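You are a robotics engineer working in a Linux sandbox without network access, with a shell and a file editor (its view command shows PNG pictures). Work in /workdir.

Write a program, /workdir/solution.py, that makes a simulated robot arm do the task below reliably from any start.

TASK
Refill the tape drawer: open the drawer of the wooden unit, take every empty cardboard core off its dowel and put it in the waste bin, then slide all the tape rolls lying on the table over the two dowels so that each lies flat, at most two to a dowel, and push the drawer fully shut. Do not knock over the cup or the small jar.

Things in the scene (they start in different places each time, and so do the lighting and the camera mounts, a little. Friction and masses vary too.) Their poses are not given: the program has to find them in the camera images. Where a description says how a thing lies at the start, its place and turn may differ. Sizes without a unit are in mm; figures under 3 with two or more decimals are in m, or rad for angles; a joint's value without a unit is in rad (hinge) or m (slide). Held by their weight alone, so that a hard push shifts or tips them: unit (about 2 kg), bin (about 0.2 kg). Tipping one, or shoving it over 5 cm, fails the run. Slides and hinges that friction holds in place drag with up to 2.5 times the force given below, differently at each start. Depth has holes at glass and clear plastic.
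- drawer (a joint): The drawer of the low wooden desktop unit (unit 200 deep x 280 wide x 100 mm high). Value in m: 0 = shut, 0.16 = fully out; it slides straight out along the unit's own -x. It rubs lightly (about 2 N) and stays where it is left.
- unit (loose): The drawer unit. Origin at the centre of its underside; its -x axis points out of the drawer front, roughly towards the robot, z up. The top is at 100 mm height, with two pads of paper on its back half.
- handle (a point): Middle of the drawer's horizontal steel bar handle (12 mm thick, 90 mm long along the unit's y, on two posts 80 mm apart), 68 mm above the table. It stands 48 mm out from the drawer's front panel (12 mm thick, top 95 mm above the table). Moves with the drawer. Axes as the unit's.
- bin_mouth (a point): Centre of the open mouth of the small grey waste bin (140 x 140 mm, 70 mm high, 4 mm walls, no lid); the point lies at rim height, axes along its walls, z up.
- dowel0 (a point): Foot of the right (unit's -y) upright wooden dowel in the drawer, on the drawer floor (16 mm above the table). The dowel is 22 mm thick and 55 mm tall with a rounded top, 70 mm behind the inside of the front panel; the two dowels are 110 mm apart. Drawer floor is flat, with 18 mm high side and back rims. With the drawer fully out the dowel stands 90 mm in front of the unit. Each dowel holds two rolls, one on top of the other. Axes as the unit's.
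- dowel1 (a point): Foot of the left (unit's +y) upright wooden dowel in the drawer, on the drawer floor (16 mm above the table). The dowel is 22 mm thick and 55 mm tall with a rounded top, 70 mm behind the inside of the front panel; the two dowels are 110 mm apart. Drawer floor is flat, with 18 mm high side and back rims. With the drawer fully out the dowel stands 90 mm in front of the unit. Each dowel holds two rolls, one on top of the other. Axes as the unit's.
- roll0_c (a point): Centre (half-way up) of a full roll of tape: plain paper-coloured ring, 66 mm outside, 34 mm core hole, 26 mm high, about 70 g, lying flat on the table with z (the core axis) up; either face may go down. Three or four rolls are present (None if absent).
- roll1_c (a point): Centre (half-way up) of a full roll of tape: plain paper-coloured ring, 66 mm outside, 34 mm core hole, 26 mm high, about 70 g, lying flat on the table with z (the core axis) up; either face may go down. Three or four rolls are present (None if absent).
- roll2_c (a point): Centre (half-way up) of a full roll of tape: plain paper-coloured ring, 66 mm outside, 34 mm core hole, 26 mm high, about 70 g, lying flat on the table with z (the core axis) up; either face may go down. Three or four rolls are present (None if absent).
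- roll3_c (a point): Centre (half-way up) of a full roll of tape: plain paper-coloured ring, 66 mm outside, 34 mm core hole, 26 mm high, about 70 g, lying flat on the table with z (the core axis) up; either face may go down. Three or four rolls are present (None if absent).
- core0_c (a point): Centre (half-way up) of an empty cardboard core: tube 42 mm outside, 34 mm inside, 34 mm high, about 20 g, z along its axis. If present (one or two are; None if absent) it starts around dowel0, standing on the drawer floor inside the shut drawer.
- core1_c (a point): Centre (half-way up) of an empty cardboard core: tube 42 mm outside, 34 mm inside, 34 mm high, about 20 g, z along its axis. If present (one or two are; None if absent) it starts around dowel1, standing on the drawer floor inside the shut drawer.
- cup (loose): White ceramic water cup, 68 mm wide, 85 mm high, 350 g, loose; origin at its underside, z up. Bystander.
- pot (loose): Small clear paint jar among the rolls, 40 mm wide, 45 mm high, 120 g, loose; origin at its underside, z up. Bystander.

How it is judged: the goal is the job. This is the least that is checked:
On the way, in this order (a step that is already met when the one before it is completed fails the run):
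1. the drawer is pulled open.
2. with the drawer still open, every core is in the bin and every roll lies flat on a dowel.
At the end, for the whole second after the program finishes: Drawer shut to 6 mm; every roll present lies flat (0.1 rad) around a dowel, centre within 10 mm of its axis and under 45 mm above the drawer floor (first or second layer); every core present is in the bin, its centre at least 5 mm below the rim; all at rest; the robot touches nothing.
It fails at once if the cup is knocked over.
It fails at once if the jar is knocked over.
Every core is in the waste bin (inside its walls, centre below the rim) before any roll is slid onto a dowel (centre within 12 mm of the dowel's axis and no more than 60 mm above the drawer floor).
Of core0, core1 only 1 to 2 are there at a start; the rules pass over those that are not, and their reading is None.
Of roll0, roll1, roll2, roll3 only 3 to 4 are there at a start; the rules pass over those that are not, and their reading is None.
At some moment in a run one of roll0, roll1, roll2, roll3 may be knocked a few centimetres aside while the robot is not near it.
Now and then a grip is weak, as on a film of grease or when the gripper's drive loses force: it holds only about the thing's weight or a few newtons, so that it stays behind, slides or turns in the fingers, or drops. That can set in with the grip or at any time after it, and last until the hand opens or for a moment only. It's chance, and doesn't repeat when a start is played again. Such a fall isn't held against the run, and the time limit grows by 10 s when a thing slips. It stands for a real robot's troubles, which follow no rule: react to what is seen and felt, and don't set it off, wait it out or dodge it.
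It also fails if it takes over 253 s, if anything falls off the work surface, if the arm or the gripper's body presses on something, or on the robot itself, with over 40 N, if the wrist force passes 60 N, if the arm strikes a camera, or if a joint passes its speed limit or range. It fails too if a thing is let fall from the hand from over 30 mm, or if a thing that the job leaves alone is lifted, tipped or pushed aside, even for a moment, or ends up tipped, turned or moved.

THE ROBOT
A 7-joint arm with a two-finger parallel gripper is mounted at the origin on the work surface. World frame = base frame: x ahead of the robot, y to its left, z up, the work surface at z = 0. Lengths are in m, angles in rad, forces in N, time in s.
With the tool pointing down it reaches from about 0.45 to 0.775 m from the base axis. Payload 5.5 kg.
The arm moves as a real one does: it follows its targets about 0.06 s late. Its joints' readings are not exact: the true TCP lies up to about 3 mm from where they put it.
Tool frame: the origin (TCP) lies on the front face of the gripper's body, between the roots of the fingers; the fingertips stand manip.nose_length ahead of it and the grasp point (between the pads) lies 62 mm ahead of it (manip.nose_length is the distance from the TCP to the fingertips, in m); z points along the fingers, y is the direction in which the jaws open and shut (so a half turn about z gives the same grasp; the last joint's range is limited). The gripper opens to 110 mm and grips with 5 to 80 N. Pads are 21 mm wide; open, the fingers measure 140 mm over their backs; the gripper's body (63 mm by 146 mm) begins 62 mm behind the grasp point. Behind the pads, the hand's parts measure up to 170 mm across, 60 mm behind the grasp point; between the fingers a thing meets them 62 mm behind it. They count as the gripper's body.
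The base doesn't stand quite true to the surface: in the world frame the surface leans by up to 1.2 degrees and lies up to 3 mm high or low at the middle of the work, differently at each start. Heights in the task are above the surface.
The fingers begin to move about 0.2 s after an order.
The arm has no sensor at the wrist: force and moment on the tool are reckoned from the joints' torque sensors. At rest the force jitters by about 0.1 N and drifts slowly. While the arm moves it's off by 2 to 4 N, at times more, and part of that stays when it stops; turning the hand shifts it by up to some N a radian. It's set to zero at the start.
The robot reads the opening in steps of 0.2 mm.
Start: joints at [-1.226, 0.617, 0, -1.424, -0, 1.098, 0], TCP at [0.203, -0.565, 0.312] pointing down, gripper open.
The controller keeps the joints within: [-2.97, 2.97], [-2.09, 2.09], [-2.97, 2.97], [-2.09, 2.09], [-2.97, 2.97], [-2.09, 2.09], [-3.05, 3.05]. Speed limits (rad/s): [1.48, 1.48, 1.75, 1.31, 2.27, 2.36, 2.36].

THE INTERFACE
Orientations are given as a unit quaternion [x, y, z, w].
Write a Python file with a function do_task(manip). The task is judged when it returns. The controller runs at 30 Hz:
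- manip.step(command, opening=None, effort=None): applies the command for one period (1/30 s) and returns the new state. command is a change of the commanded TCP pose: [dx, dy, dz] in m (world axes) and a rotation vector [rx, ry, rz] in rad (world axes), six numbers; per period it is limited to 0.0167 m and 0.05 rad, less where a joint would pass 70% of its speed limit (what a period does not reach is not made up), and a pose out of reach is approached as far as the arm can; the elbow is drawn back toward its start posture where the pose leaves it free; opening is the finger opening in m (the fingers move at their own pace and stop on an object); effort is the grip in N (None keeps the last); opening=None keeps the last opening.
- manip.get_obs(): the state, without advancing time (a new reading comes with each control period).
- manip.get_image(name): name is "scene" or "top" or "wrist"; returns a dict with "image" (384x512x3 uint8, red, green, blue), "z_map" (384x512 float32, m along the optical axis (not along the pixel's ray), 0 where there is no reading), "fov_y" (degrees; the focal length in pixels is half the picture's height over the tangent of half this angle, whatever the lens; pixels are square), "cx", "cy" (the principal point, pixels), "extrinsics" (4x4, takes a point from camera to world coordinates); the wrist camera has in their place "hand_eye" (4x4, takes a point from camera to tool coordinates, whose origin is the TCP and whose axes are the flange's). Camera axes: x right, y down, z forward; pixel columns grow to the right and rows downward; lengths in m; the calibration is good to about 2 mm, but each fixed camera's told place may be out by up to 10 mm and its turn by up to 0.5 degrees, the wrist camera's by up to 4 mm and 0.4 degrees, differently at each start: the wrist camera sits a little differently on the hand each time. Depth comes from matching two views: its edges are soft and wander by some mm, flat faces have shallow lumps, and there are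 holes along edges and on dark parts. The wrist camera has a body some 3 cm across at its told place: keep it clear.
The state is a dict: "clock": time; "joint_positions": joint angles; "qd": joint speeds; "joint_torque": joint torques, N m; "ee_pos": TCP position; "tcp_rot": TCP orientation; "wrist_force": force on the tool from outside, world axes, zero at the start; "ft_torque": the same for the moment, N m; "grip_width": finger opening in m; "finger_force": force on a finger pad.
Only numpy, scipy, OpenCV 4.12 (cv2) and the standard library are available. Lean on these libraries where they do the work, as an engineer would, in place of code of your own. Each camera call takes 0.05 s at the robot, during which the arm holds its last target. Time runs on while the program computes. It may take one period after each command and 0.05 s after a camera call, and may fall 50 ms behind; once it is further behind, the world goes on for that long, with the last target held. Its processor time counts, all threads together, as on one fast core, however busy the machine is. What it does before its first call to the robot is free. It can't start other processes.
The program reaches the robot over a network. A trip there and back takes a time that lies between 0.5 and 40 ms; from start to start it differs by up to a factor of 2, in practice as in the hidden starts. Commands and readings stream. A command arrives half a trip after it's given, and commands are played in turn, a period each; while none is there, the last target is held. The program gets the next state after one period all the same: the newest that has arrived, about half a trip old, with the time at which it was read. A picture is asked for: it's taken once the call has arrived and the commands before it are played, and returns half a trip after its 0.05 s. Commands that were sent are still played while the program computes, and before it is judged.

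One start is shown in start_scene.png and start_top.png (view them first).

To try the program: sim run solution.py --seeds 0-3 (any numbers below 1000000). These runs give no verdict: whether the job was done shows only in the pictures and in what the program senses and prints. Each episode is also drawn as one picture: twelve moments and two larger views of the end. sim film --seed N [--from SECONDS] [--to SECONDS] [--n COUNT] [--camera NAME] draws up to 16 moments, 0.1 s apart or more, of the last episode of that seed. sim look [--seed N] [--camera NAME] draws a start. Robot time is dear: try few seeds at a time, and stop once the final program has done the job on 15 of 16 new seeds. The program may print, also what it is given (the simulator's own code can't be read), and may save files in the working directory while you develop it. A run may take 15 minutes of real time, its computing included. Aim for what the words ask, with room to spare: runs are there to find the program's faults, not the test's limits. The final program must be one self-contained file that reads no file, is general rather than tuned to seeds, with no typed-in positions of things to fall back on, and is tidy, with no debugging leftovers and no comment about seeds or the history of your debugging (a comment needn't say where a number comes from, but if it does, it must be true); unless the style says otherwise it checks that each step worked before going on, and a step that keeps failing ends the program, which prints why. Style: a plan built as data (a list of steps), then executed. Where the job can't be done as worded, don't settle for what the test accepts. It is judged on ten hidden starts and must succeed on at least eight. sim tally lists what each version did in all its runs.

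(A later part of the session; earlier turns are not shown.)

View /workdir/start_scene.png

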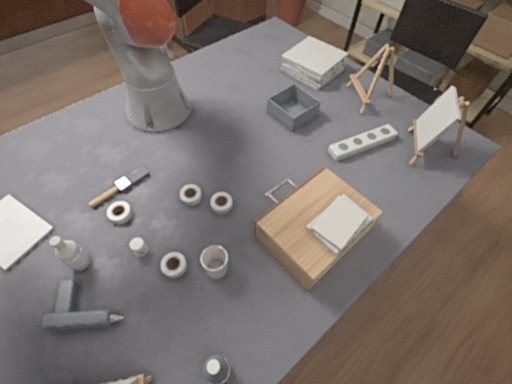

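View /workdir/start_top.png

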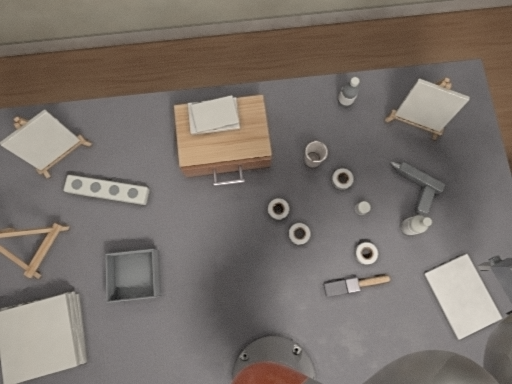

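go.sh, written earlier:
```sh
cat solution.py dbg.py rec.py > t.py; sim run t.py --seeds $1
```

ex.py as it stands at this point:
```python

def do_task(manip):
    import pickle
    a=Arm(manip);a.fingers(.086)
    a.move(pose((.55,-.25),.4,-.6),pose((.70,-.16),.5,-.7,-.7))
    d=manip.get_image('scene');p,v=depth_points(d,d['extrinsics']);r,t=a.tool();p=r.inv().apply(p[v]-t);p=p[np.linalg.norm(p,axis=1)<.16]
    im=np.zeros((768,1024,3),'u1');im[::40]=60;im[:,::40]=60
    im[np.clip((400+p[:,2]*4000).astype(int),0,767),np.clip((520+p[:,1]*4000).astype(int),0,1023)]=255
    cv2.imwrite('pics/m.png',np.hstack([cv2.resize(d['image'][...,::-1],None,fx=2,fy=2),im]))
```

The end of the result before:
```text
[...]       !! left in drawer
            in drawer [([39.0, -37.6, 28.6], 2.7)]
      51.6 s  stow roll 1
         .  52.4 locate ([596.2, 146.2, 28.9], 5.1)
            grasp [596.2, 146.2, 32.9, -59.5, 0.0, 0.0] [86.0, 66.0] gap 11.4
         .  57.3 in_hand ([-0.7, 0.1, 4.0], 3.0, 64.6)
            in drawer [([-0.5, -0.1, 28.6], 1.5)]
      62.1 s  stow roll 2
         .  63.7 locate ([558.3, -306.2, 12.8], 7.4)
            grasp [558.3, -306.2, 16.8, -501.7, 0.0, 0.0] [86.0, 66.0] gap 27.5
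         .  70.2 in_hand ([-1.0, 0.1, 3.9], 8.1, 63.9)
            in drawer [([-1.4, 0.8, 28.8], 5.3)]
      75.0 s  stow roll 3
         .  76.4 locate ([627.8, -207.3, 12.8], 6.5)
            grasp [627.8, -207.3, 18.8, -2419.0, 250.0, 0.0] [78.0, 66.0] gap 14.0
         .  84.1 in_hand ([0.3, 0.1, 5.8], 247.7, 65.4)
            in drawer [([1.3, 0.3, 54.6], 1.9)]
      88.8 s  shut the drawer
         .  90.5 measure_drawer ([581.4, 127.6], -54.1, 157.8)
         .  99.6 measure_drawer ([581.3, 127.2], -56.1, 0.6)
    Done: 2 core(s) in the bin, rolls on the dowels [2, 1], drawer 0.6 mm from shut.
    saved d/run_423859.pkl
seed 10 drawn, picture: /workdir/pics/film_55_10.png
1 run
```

```bash
cd /workdir; sim run solution.py --seeds 100-103; sim run solution.py --seeds 104-107
```

```text
seed 100: ran (113.57 s, 0.9 s of it while the program computed)
  peaks (forces smoothed over 0.04 s; joint_speed as a share of its limit): {'wrist_N': 5.22, 'joint_speed': 0.61}
  printed:
       0.0 s  survey the table
       7.5 s  move the rolls out of the drawer's path
      12.5 s    the roll slipped from the fingers
      14.4 s  move the rolls out of the drawer's path
      26.0 s  open the drawer
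      36.8 s  find the dowels and cores
      38.6 s  bin core 1
      50.3 s  bin core 2
      63.2 s  stow roll 1
      76.2 s  stow roll 2
      90.2 s  stow roll 3
     101.4 s  shut the drawer
    Done: 2 core(s) in the bin, rolls on the dowels [2, 1], drawer 0.2 mm from shut.
seed 101: ran (93.82 s, 0.5 s of it while the program computed)
  peaks (forces smoothed over 0.04 s; joint_speed as a share of its limit): {'wrist_N': 6.03, 'joint_speed': 0.6}
  printed:
       0.0 s  survey the table
       7.4 s  open the drawer
      17.0 s  find the dowels and cores
      18.7 s  bin core 1
      29.7 s  stow roll 1
      43.5 s  stow roll 2
      56.4 s  stow roll 3
      68.4 s  stow roll 4
      81.6 s  shut the drawer
    Done: 1 core(s) in the bin, rolls on the dowels [2, 2], drawer 0.0 mm from shut.
seed 102: ran (97.72 s, 1.05 s of it while the program computed)
  peaks (forces smoothed over 0.04 s; joint_speed as a share of its limit): {'wrist_N': 6.42, 'joint_speed': 0.62}
  printed:
       0.0 s  survey the table
       7.0 s  open the drawer
      16.6 s  find the dowels and cores
      18.3 s  bin core 1
      29.4 s  bin core 2
      41.3 s  stow roll 1
      53.6 s  stow roll 2
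      66.9 s  stow roll 3
      71.9 s    the roll slipped from the fingers
      74.0 s  stow roll 3
      85.6 s  shut the drawer
    Done: 2 core(s) in the bin, rolls on the dowels [2, 1], drawer 0.2 mm from shut.
seed 103: ran (116.4 s, 1.06 s of it while the program computed)
  peaks (forces smoothed over 0.04 s; joint_speed as a share of its limit): {'wrist_N': 5.17, 'joint_speed': 0.63}
  printed:
       0.0 s  survey the table
       7.3 s  move the rolls out of the drawer's path
      30.5 s  open the drawer
      41.4 s  find the dowels and cores
      43.1 s  bin core 1
      55.4 s  stow roll 1
      69.5 s  stow roll 2
      82.0 s  stow roll 3
      92.9 s  stow roll 4
     104.2 s  shut the drawer
    Done: 1 core(s) in the bin, rolls on the dowels [2, 2], drawer 0.4 mm from shut.
seed 100 drawn, picture: /workdir/pics/film_59_100.png
seed 101 drawn, picture: /workdir/pics/film_59_101.png
seed 102 drawn, picture: /workdir/pics/film_59_102.png
seed 103 drawn, picture: /workdir/pics/film_59_103.png
4 run
seed 104: ran (103.09 s, 1.06 s of it while the program computed)
  peaks (forces smoothed over 0.04 s; joint_speed as a share of its limit): {'wrist_N': 6.87, 'joint_speed': 0.63}
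  printed:
       0.0 s  survey the table
       7.5 s  open the drawer
      17.1 s  find the dowels and cores
      18.9 s  bin core 1
      30.4 s  bin core 2
      42.0 s  stow roll 1
      54.4 s  stow roll 2
      67.4 s  stow roll 3
      79.2 s  stow roll 4
      90.9 s  shut the drawer
    Done: 2 core(s) in the bin, rolls on the dowels [2, 2], drawer 0.2 mm from shut.
seed 105: ran (105.32 s, 0.58 s of it while the program computed)
  peaks (forces smoothed over 0.04 s; joint_speed as a share of its limit): {'wrist_N': 5.84, 'joint_speed': 0.61}
  printed:
       0.0 s  survey the table
       7.2 s  move the rolls out of the drawer's path
      20.5 s  open the drawer
      31.4 s  find the dowels and cores
      33.1 s  bin core 1
      44.1 s  stow roll 1
      56.2 s  stow roll 2
      68.3 s  stow roll 3
      80.2 s  stow roll 4
      93.1 s  shut the drawer
    Done: 1 core(s) in the bin, rolls on the dowels [2, 2], drawer 0.6 mm from shut.
seed 106: ran (92.9 s, 0.88 s of it while the program computed)
  peaks (forces smoothed over 0.04 s; joint_speed as a share of its limit): {'wrist_N': 5.74, 'joint_speed': 0.61}
  printed:
       0.0 s  survey the table
       7.2 s  open the drawer
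      16.9 s  find the dowels and cores
      18.6 s  bin core 1
      29.8 s  bin core 2
      41.9 s  stow roll 1
      54.4 s  stow roll 2
      68.9 s  stow roll 3
      80.7 s  shut the drawer
    Done: 2 core(s) in the bin, rolls on the dowels [2, 1], drawer 0.4 mm from shut.
seed 107: ran (94.41 s, 0.68 s of it while the program computed)
  peaks (forces smoothed over 0.04 s; joint_speed as a share of its limit): {'wrist_N': 7.11, 'joint_speed': 0.62}
  printed:
       0.0 s  survey the table
       7.3 s  move the rolls out of the drawer's path
      19.4 s  open the drawer
      30.2 s  find the dowels and cores
      31.9 s  bin core 1
      43.6 s  stow roll 1
      55.9 s  stow roll 2
      71.1 s  stow roll 3
      82.2 s  shut the drawer
    Done: 1 core(s) in the bin, rolls on the dowels [2, 1], drawer 0.6 mm from shut.
seed 104 drawn, picture: /workdir/pics/film_63_104.png
seed 105 drawn, picture: /workdir/pics/film_63_105.png
seed 106 drawn, picture: /workdir/pics/film_63_106.png
seed 107 drawn, picture: /workdir/pics/film_63_107.png
4 run
```

```bash
cd /workdir; cat > mont.py <<'E'
import cv2,numpy as np,glob,sys,os
rows=[]
for s in sys.argv[1:]:
    im=cv2.imread(max(glob.glob(f'pics/film_*_{s}.png'),key=os.path.getmtime))
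    t=lambda k:im[k//4*225:k//4*225+225,k%4*300:k%4*300+300]
    d=cv2.convertScaleAbs(cv2.absdiff(cv2.GaussianBlur(t(0),(3,3),0),cv2.GaussianBlur(t(11),(3,3),0)),alpha=4);cv2.putText(d,s,(5,215),0,.7,(0,255,255),2)
    rows.append(np.hstack([t(0),t(9),t(10),t(11),d,cv2.resize(im[675:,600:],(300,225),interpolation=cv2.INTER_AREA)]))
cv2.imwrite('pics/m.png',np.vstack(rows))
E
python3 mont.py 100 101 102 103 104 105 106 107
```

View /workdir/pics/m.png

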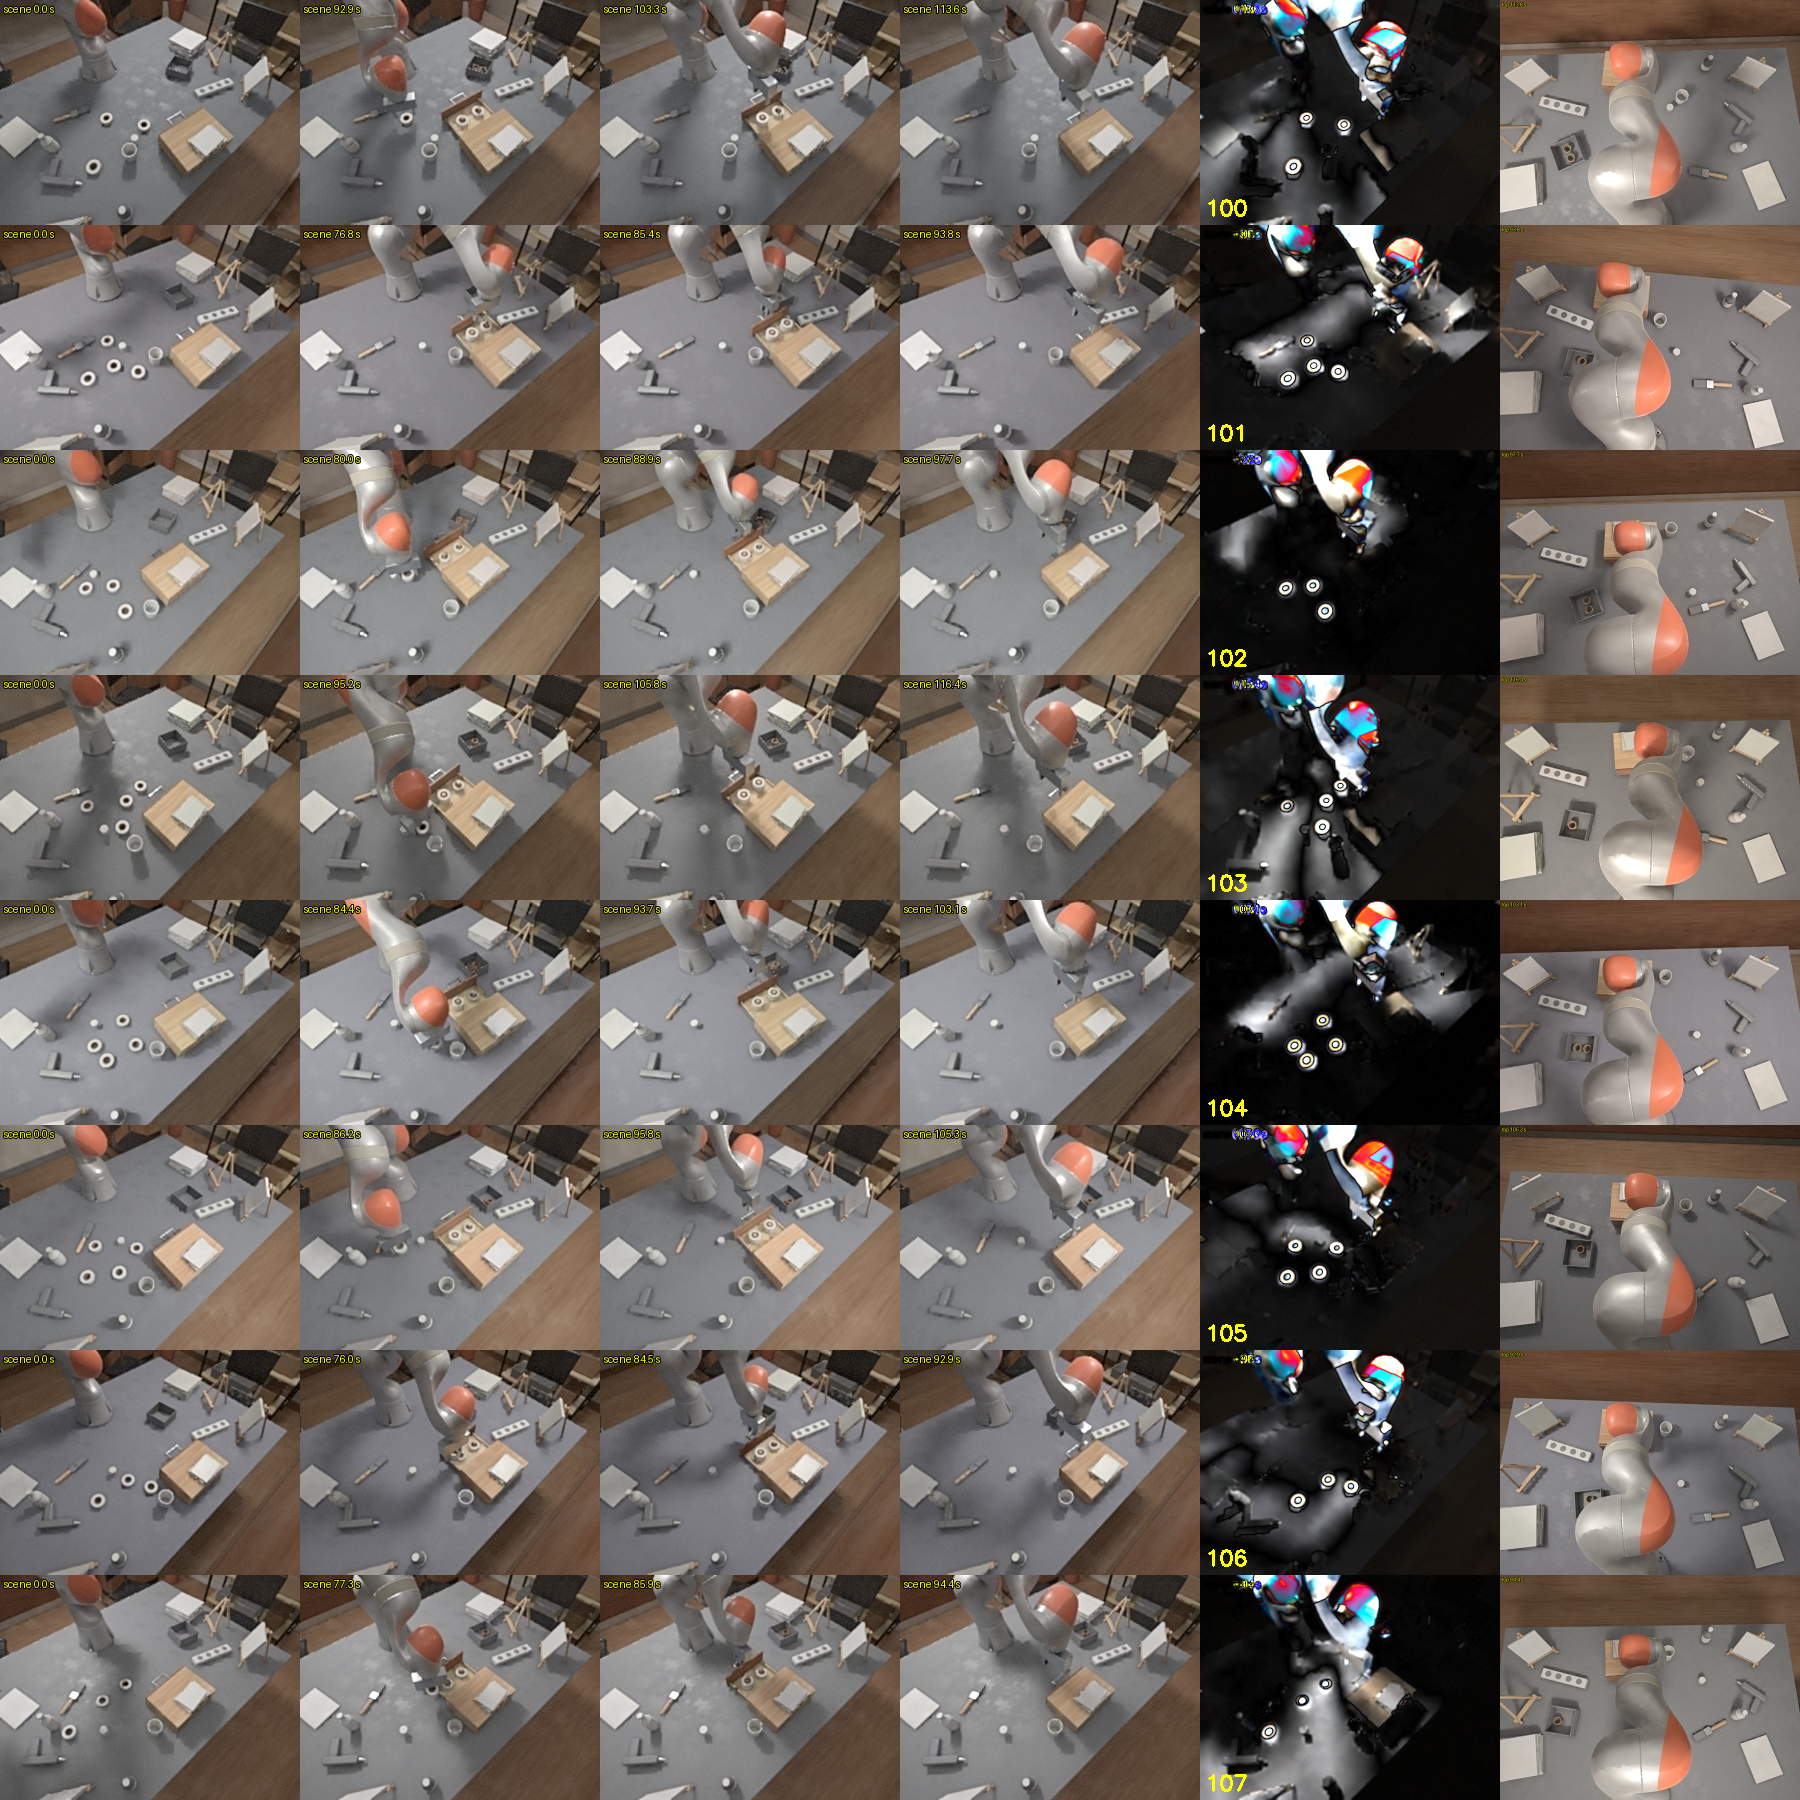

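```bash
cd /workdir; (sim run solution.py --seeds 108-111; sim run solution.py --seeds 112-115) | grep -v -E "s  (survey|find the|open the|shut the)|drawn"; python3 mont.py 108 109 110 111 112 113 114 115
```

View /workdir/pics/m.png

```text
seed 108: ran (76.82 s, 0.48 s of it while the program computed)
  peaks (forces smoothed over 0.04 s; joint_speed as a share of its limit): {'wrist_N': 5.43, 'joint_speed': 0.6}
  printed:
      18.3 s  bin core 1
      29.6 s  stow roll 1
      41.3 s  stow roll 2
      54.1 s  stow roll 3
    Done: 1 core(s) in the bin, rolls on the dowels [2, 1], drawer 0.2 mm from shut.
seed 109: ran (89.18 s, 0.63 s of it while the program computed)
  peaks (forces smoothed over 0.04 s; joint_speed as a share of its limit): {'wrist_N': 8.81, 'joint_speed': 0.61}
  printed:
      17.6 s  bin core 1
      28.6 s  bin core 2
      40.6 s  stow roll 1
      53.2 s  stow roll 2
      64.5 s  stow roll 3
    Done: 2 core(s) in the bin, rolls on the dowels [2, 1], drawer 0.0 mm from shut.
seed 110: ran (93.37 s, 0.73 s of it while the program computed)
  peaks (forces smoothed over 0.04 s; joint_speed as a share of its limit): {'wrist_N': 5.56, 'joint_speed': 0.61}
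  printed:
       6.6 s  move the rolls out of the drawer's path
      31.1 s  bin core 1
      42.3 s  stow roll 1
      54.8 s  stow roll 2
      68.3 s  stow roll 3
    Done: 1 core(s) in the bin, rolls on the dowels [2, 1], drawer 0.2 mm from shut.
seed 111: ran (89.33 s, 0.47 s of it while the program computed)
  peaks (forces smoothed over 0.04 s; joint_speed as a share of its limit): {'wrist_N': 8.7, 'joint_speed': 0.61}
  printed:
      17.9 s  bin core 1
      29.4 s  stow roll 1
      43.3 s  stow roll 2
      56.8 s  stow roll 3
      62.2 s    the roll slipped from the fingers
      64.6 s  stow roll 3
    Done: 1 core(s) in the bin, rolls on the dowels [2, 1], drawer 0.1 mm from shut.
4 run
seed 112: ran (100.62 s, 0.62 s of it while the program computed)
  peaks (forces smoothed over 0.04 s; joint_speed as a share of its limit): {'wrist_N': 5.81, 'joint_speed': 0.61}
  printed:
      18.7 s  bin core 1
      30.6 s  bin core 2
      43.7 s  stow roll 1
      56.6 s  stow roll 2
      61.5 s    the roll slipped from the fingers
      63.7 s  stow roll 2
      76.6 s  stow roll 3
    Done: 2 core(s) in the bin, rolls on the dowels [2, 1], drawer 0.7 mm from shut.
seed 113: ran (91.46 s, 0.69 s of it while the program computed)
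  peaks (forces smoothed over 0.04 s; joint_speed as a share of its limit): {'wrist_N': 8.18, 'joint_speed': 0.61}
  printed:
       6.8 s  move the rolls out of the drawer's path
      31.5 s  bin core 1
      42.2 s  stow roll 1
      54.2 s  stow roll 2
      66.1 s  stow roll 3
    Done: 1 core(s) in the bin, rolls on the dowels [2, 1], drawer 0.1 mm from shut.
seed 114: ran (105.57 s, 1.48 s of it while the program computed)
  peaks (forces smoothed over 0.04 s; joint_speed as a share of its limit): {'wrist_N': 5.83, 'joint_speed': 0.61}
  printed:
       6.9 s  move the rolls out of the drawer's path
      32.3 s  bin core 1
      43.4 s  bin core 2
      55.4 s  stow roll 1
      69.4 s  stow roll 2
      82.0 s  stow roll 3
    Done: 2 core(s) in the bin, rolls on the dowels [2, 1], drawer 0.6 mm from shut.
seed 115: ran (92.08 s, 0.65 s of it while the program computed)
  peaks (forces smoothed over 0.04 s; joint_speed as a share of its limit): {'wrist_N': 5.72, 'joint_speed': 0.62}
  printed:
       7.2 s  move the rolls out of the drawer's path
      31.8 s  bin core 1
      43.1 s  stow roll 1
      55.2 s  stow roll 2
      67.3 s  stow roll 3
    Done: 1 core(s) in the bin, rolls on the dowels [2, 1], drawer 0.3 mm from shut.
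4 run
```

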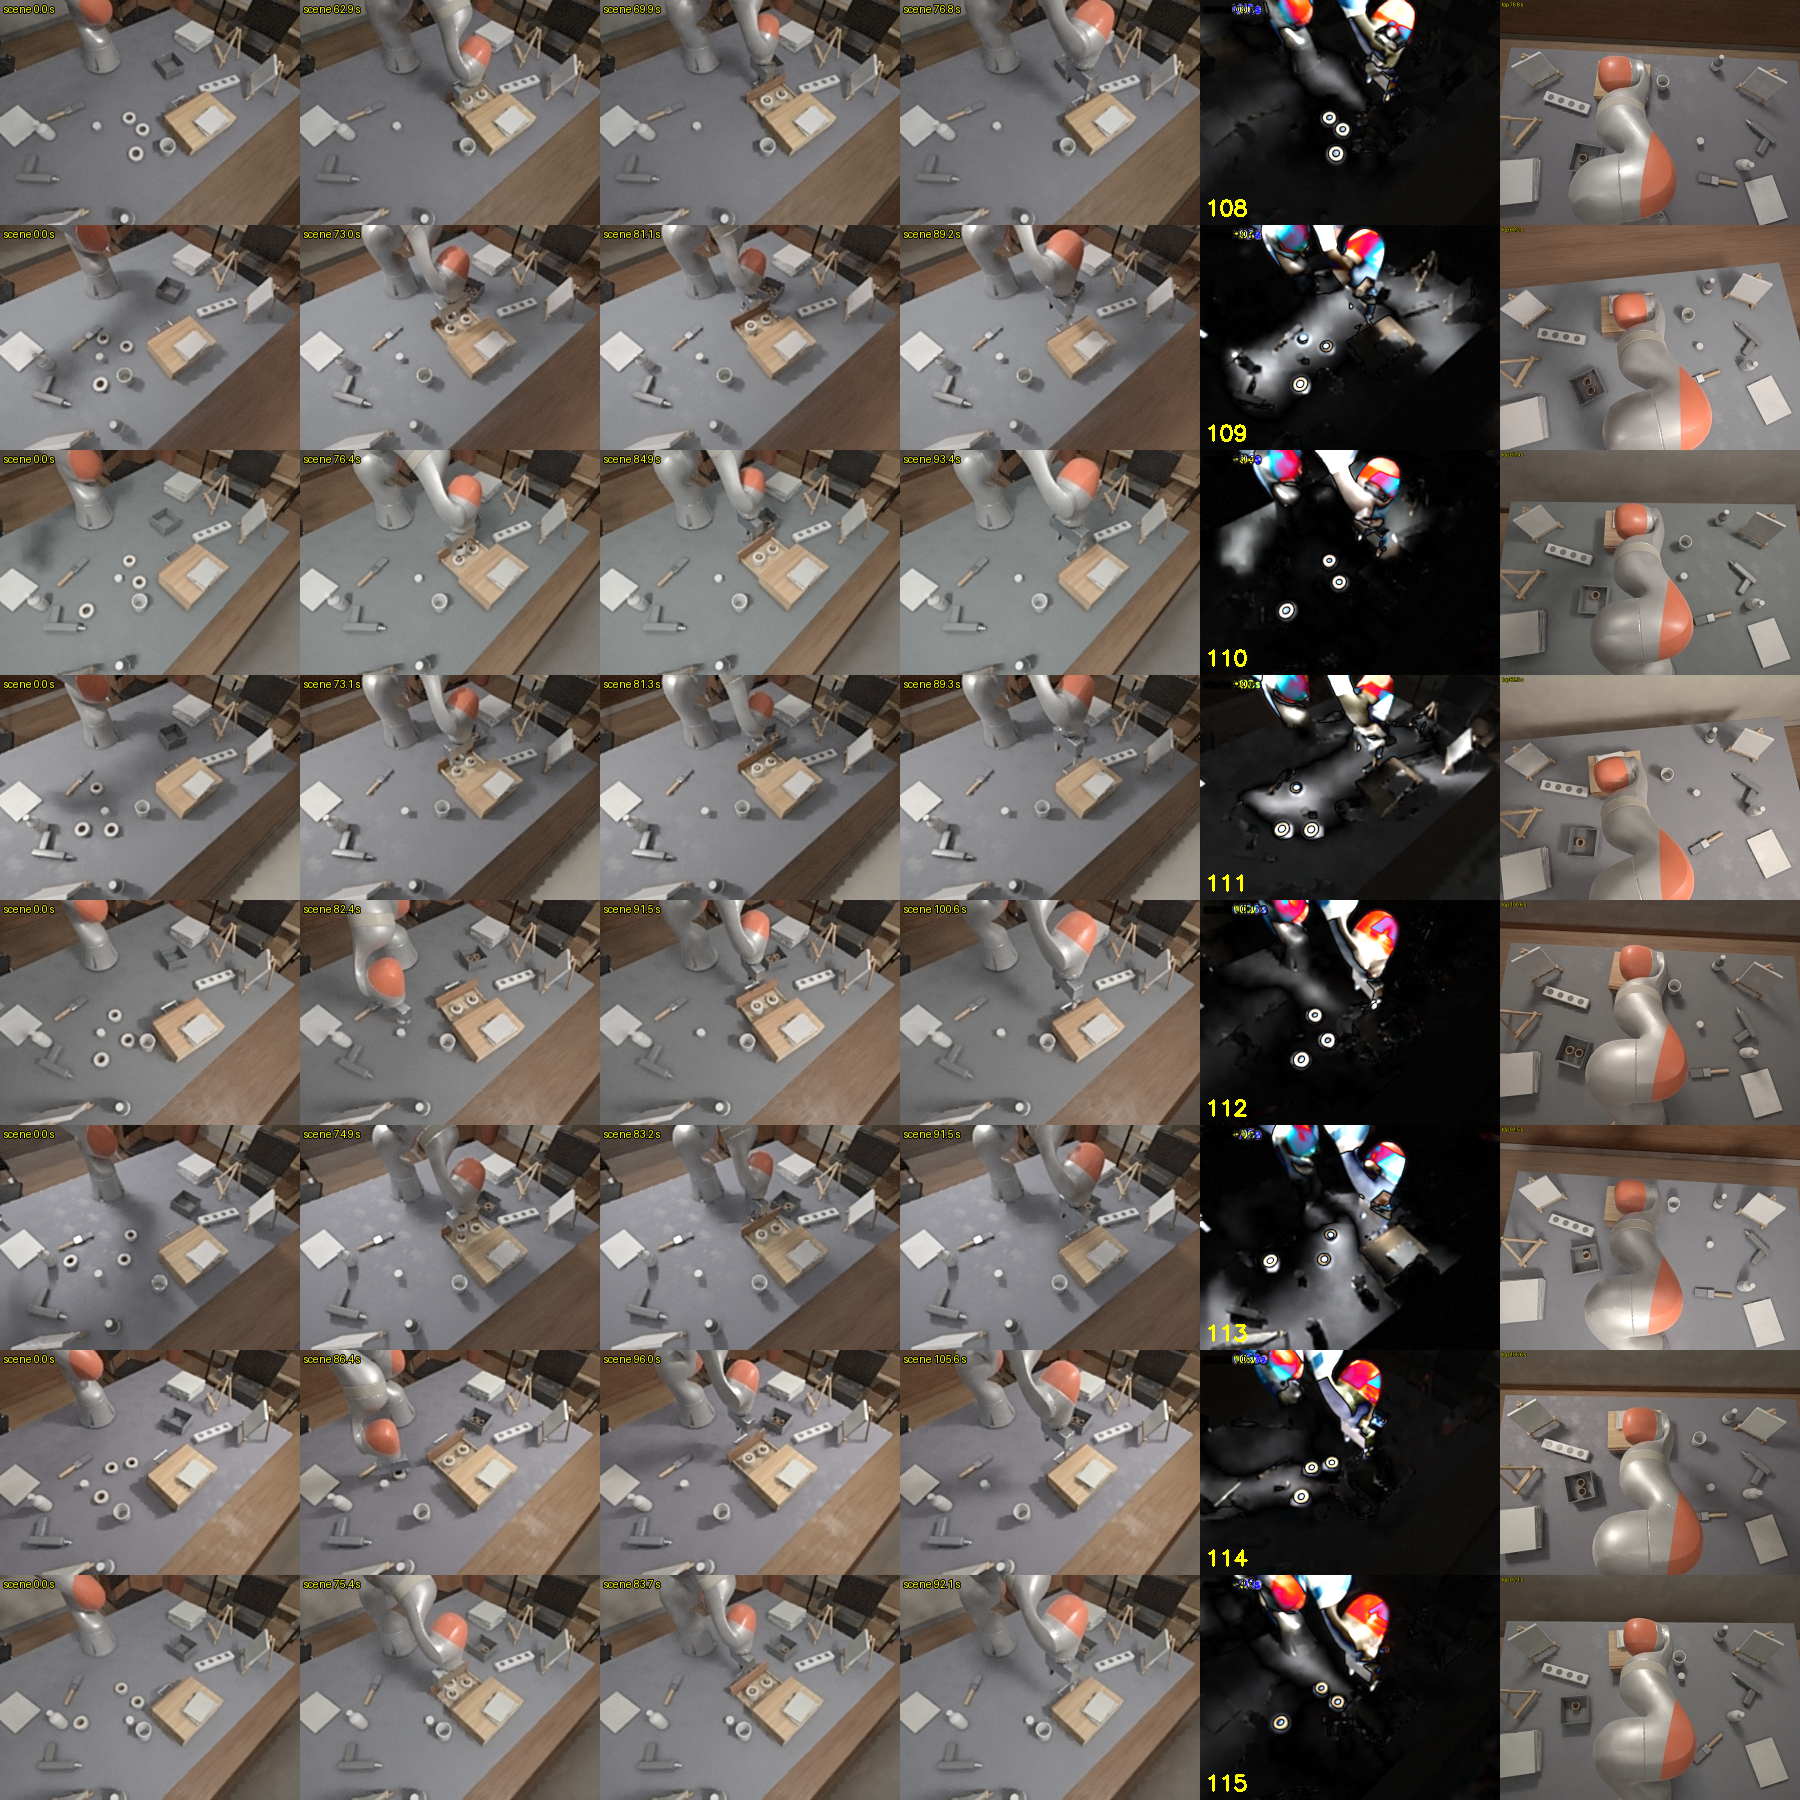

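```bash
cd /workdir; sim tally | tail -30; mkdir -p dev; mv base.py cap.py caps.txt dbg.py ed.py edl.py ex.py go.sh goi.sh inj.py inj2.py mont.py off?.py pk.py rec.py replay.py sh.py t.py ti.py v.py v2.py dev/; rm -rf d __pycache__; grep -n -i -E "seed|debug|pickle|open\(" solution.py; for n in $(grep -o -E "\b[A-Z][A-Z_]{2,}\b|def [a-z_]+" solution.py | sed 's/def //' | sort -u); do [ $(grep -o -w $n solution.py | wc -l) -lt 2 ] && echo unused $n; done; ls
```

```text
versions 1-3: 22 runs
version 4, t.py: 4 runs, on seeds 0,2,5,12; peak wrist force 20 N, highest fall 1 mm, largest shift of a thing to be left alone 0 mm
version 5, t.py: 3 runs, on seeds 5,11,13; peak wrist force 7 N, highest fall 0 mm, largest shift of a thing to be left alone 0 mm
version 6, t.py: 8 runs, on seeds 3-4,6-7,9-10,13-14; peak wrist force 24 N, highest fall 0 mm, largest shift of a thing to be left alone 0 mm
version 7, ti.py: 3 runs, on seeds 13,17,19; peak wrist force 38 N, highest fall 54 mm, largest shift of a thing to be left alone 0 mm
version 8, t.py: 1 runs, on seeds 3; peak wrist force 4 N, highest fall 0 mm, largest shift of a thing to be left alone 0 mm
version 9, ti.py: 1 runs, on seeds 8; peak wrist force 9 N, highest fall 7 mm, largest shift of a thing to be left alone 0 mm
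version 10, ti.py: 4 runs, on seeds 0-1,11,20; peak wrist force 21 N, highest fall 78 mm, largest shift of a thing to be left alone 0 mm
version 11, ti.py: 3 runs, on seeds 0-1,11; peak wrist force 6 N, highest fall 0 mm, largest shift of a thing to be left alone 0 mm
version 12, ti.py: 3 runs, on seeds 0-1,11; peak wrist force 9 N, highest fall 91 mm, largest shift of a thing to be left alone 0 mm
version 13, ti.py: 2 runs, on seeds 10,16; peak wrist force 11 N, highest fall 74 mm, largest shift of a thing to be left alone 0 mm
version 14, ti.py: 1 runs, on seeds 10; peak wrist force 6 N, highest fall 80 mm, largest shift of a thing to be left alone 0 mm
version 15, solution.py as it stands: 16 runs, on seeds 100-115; peak wrist force 9 N, highest fall 0 mm, largest shift of a thing to be left alone 0 mm
unused MORPH_ELLIPSE
unused TCP
unused do_task
dev
pics
solution.py
start_scene.png
start_top.png
```

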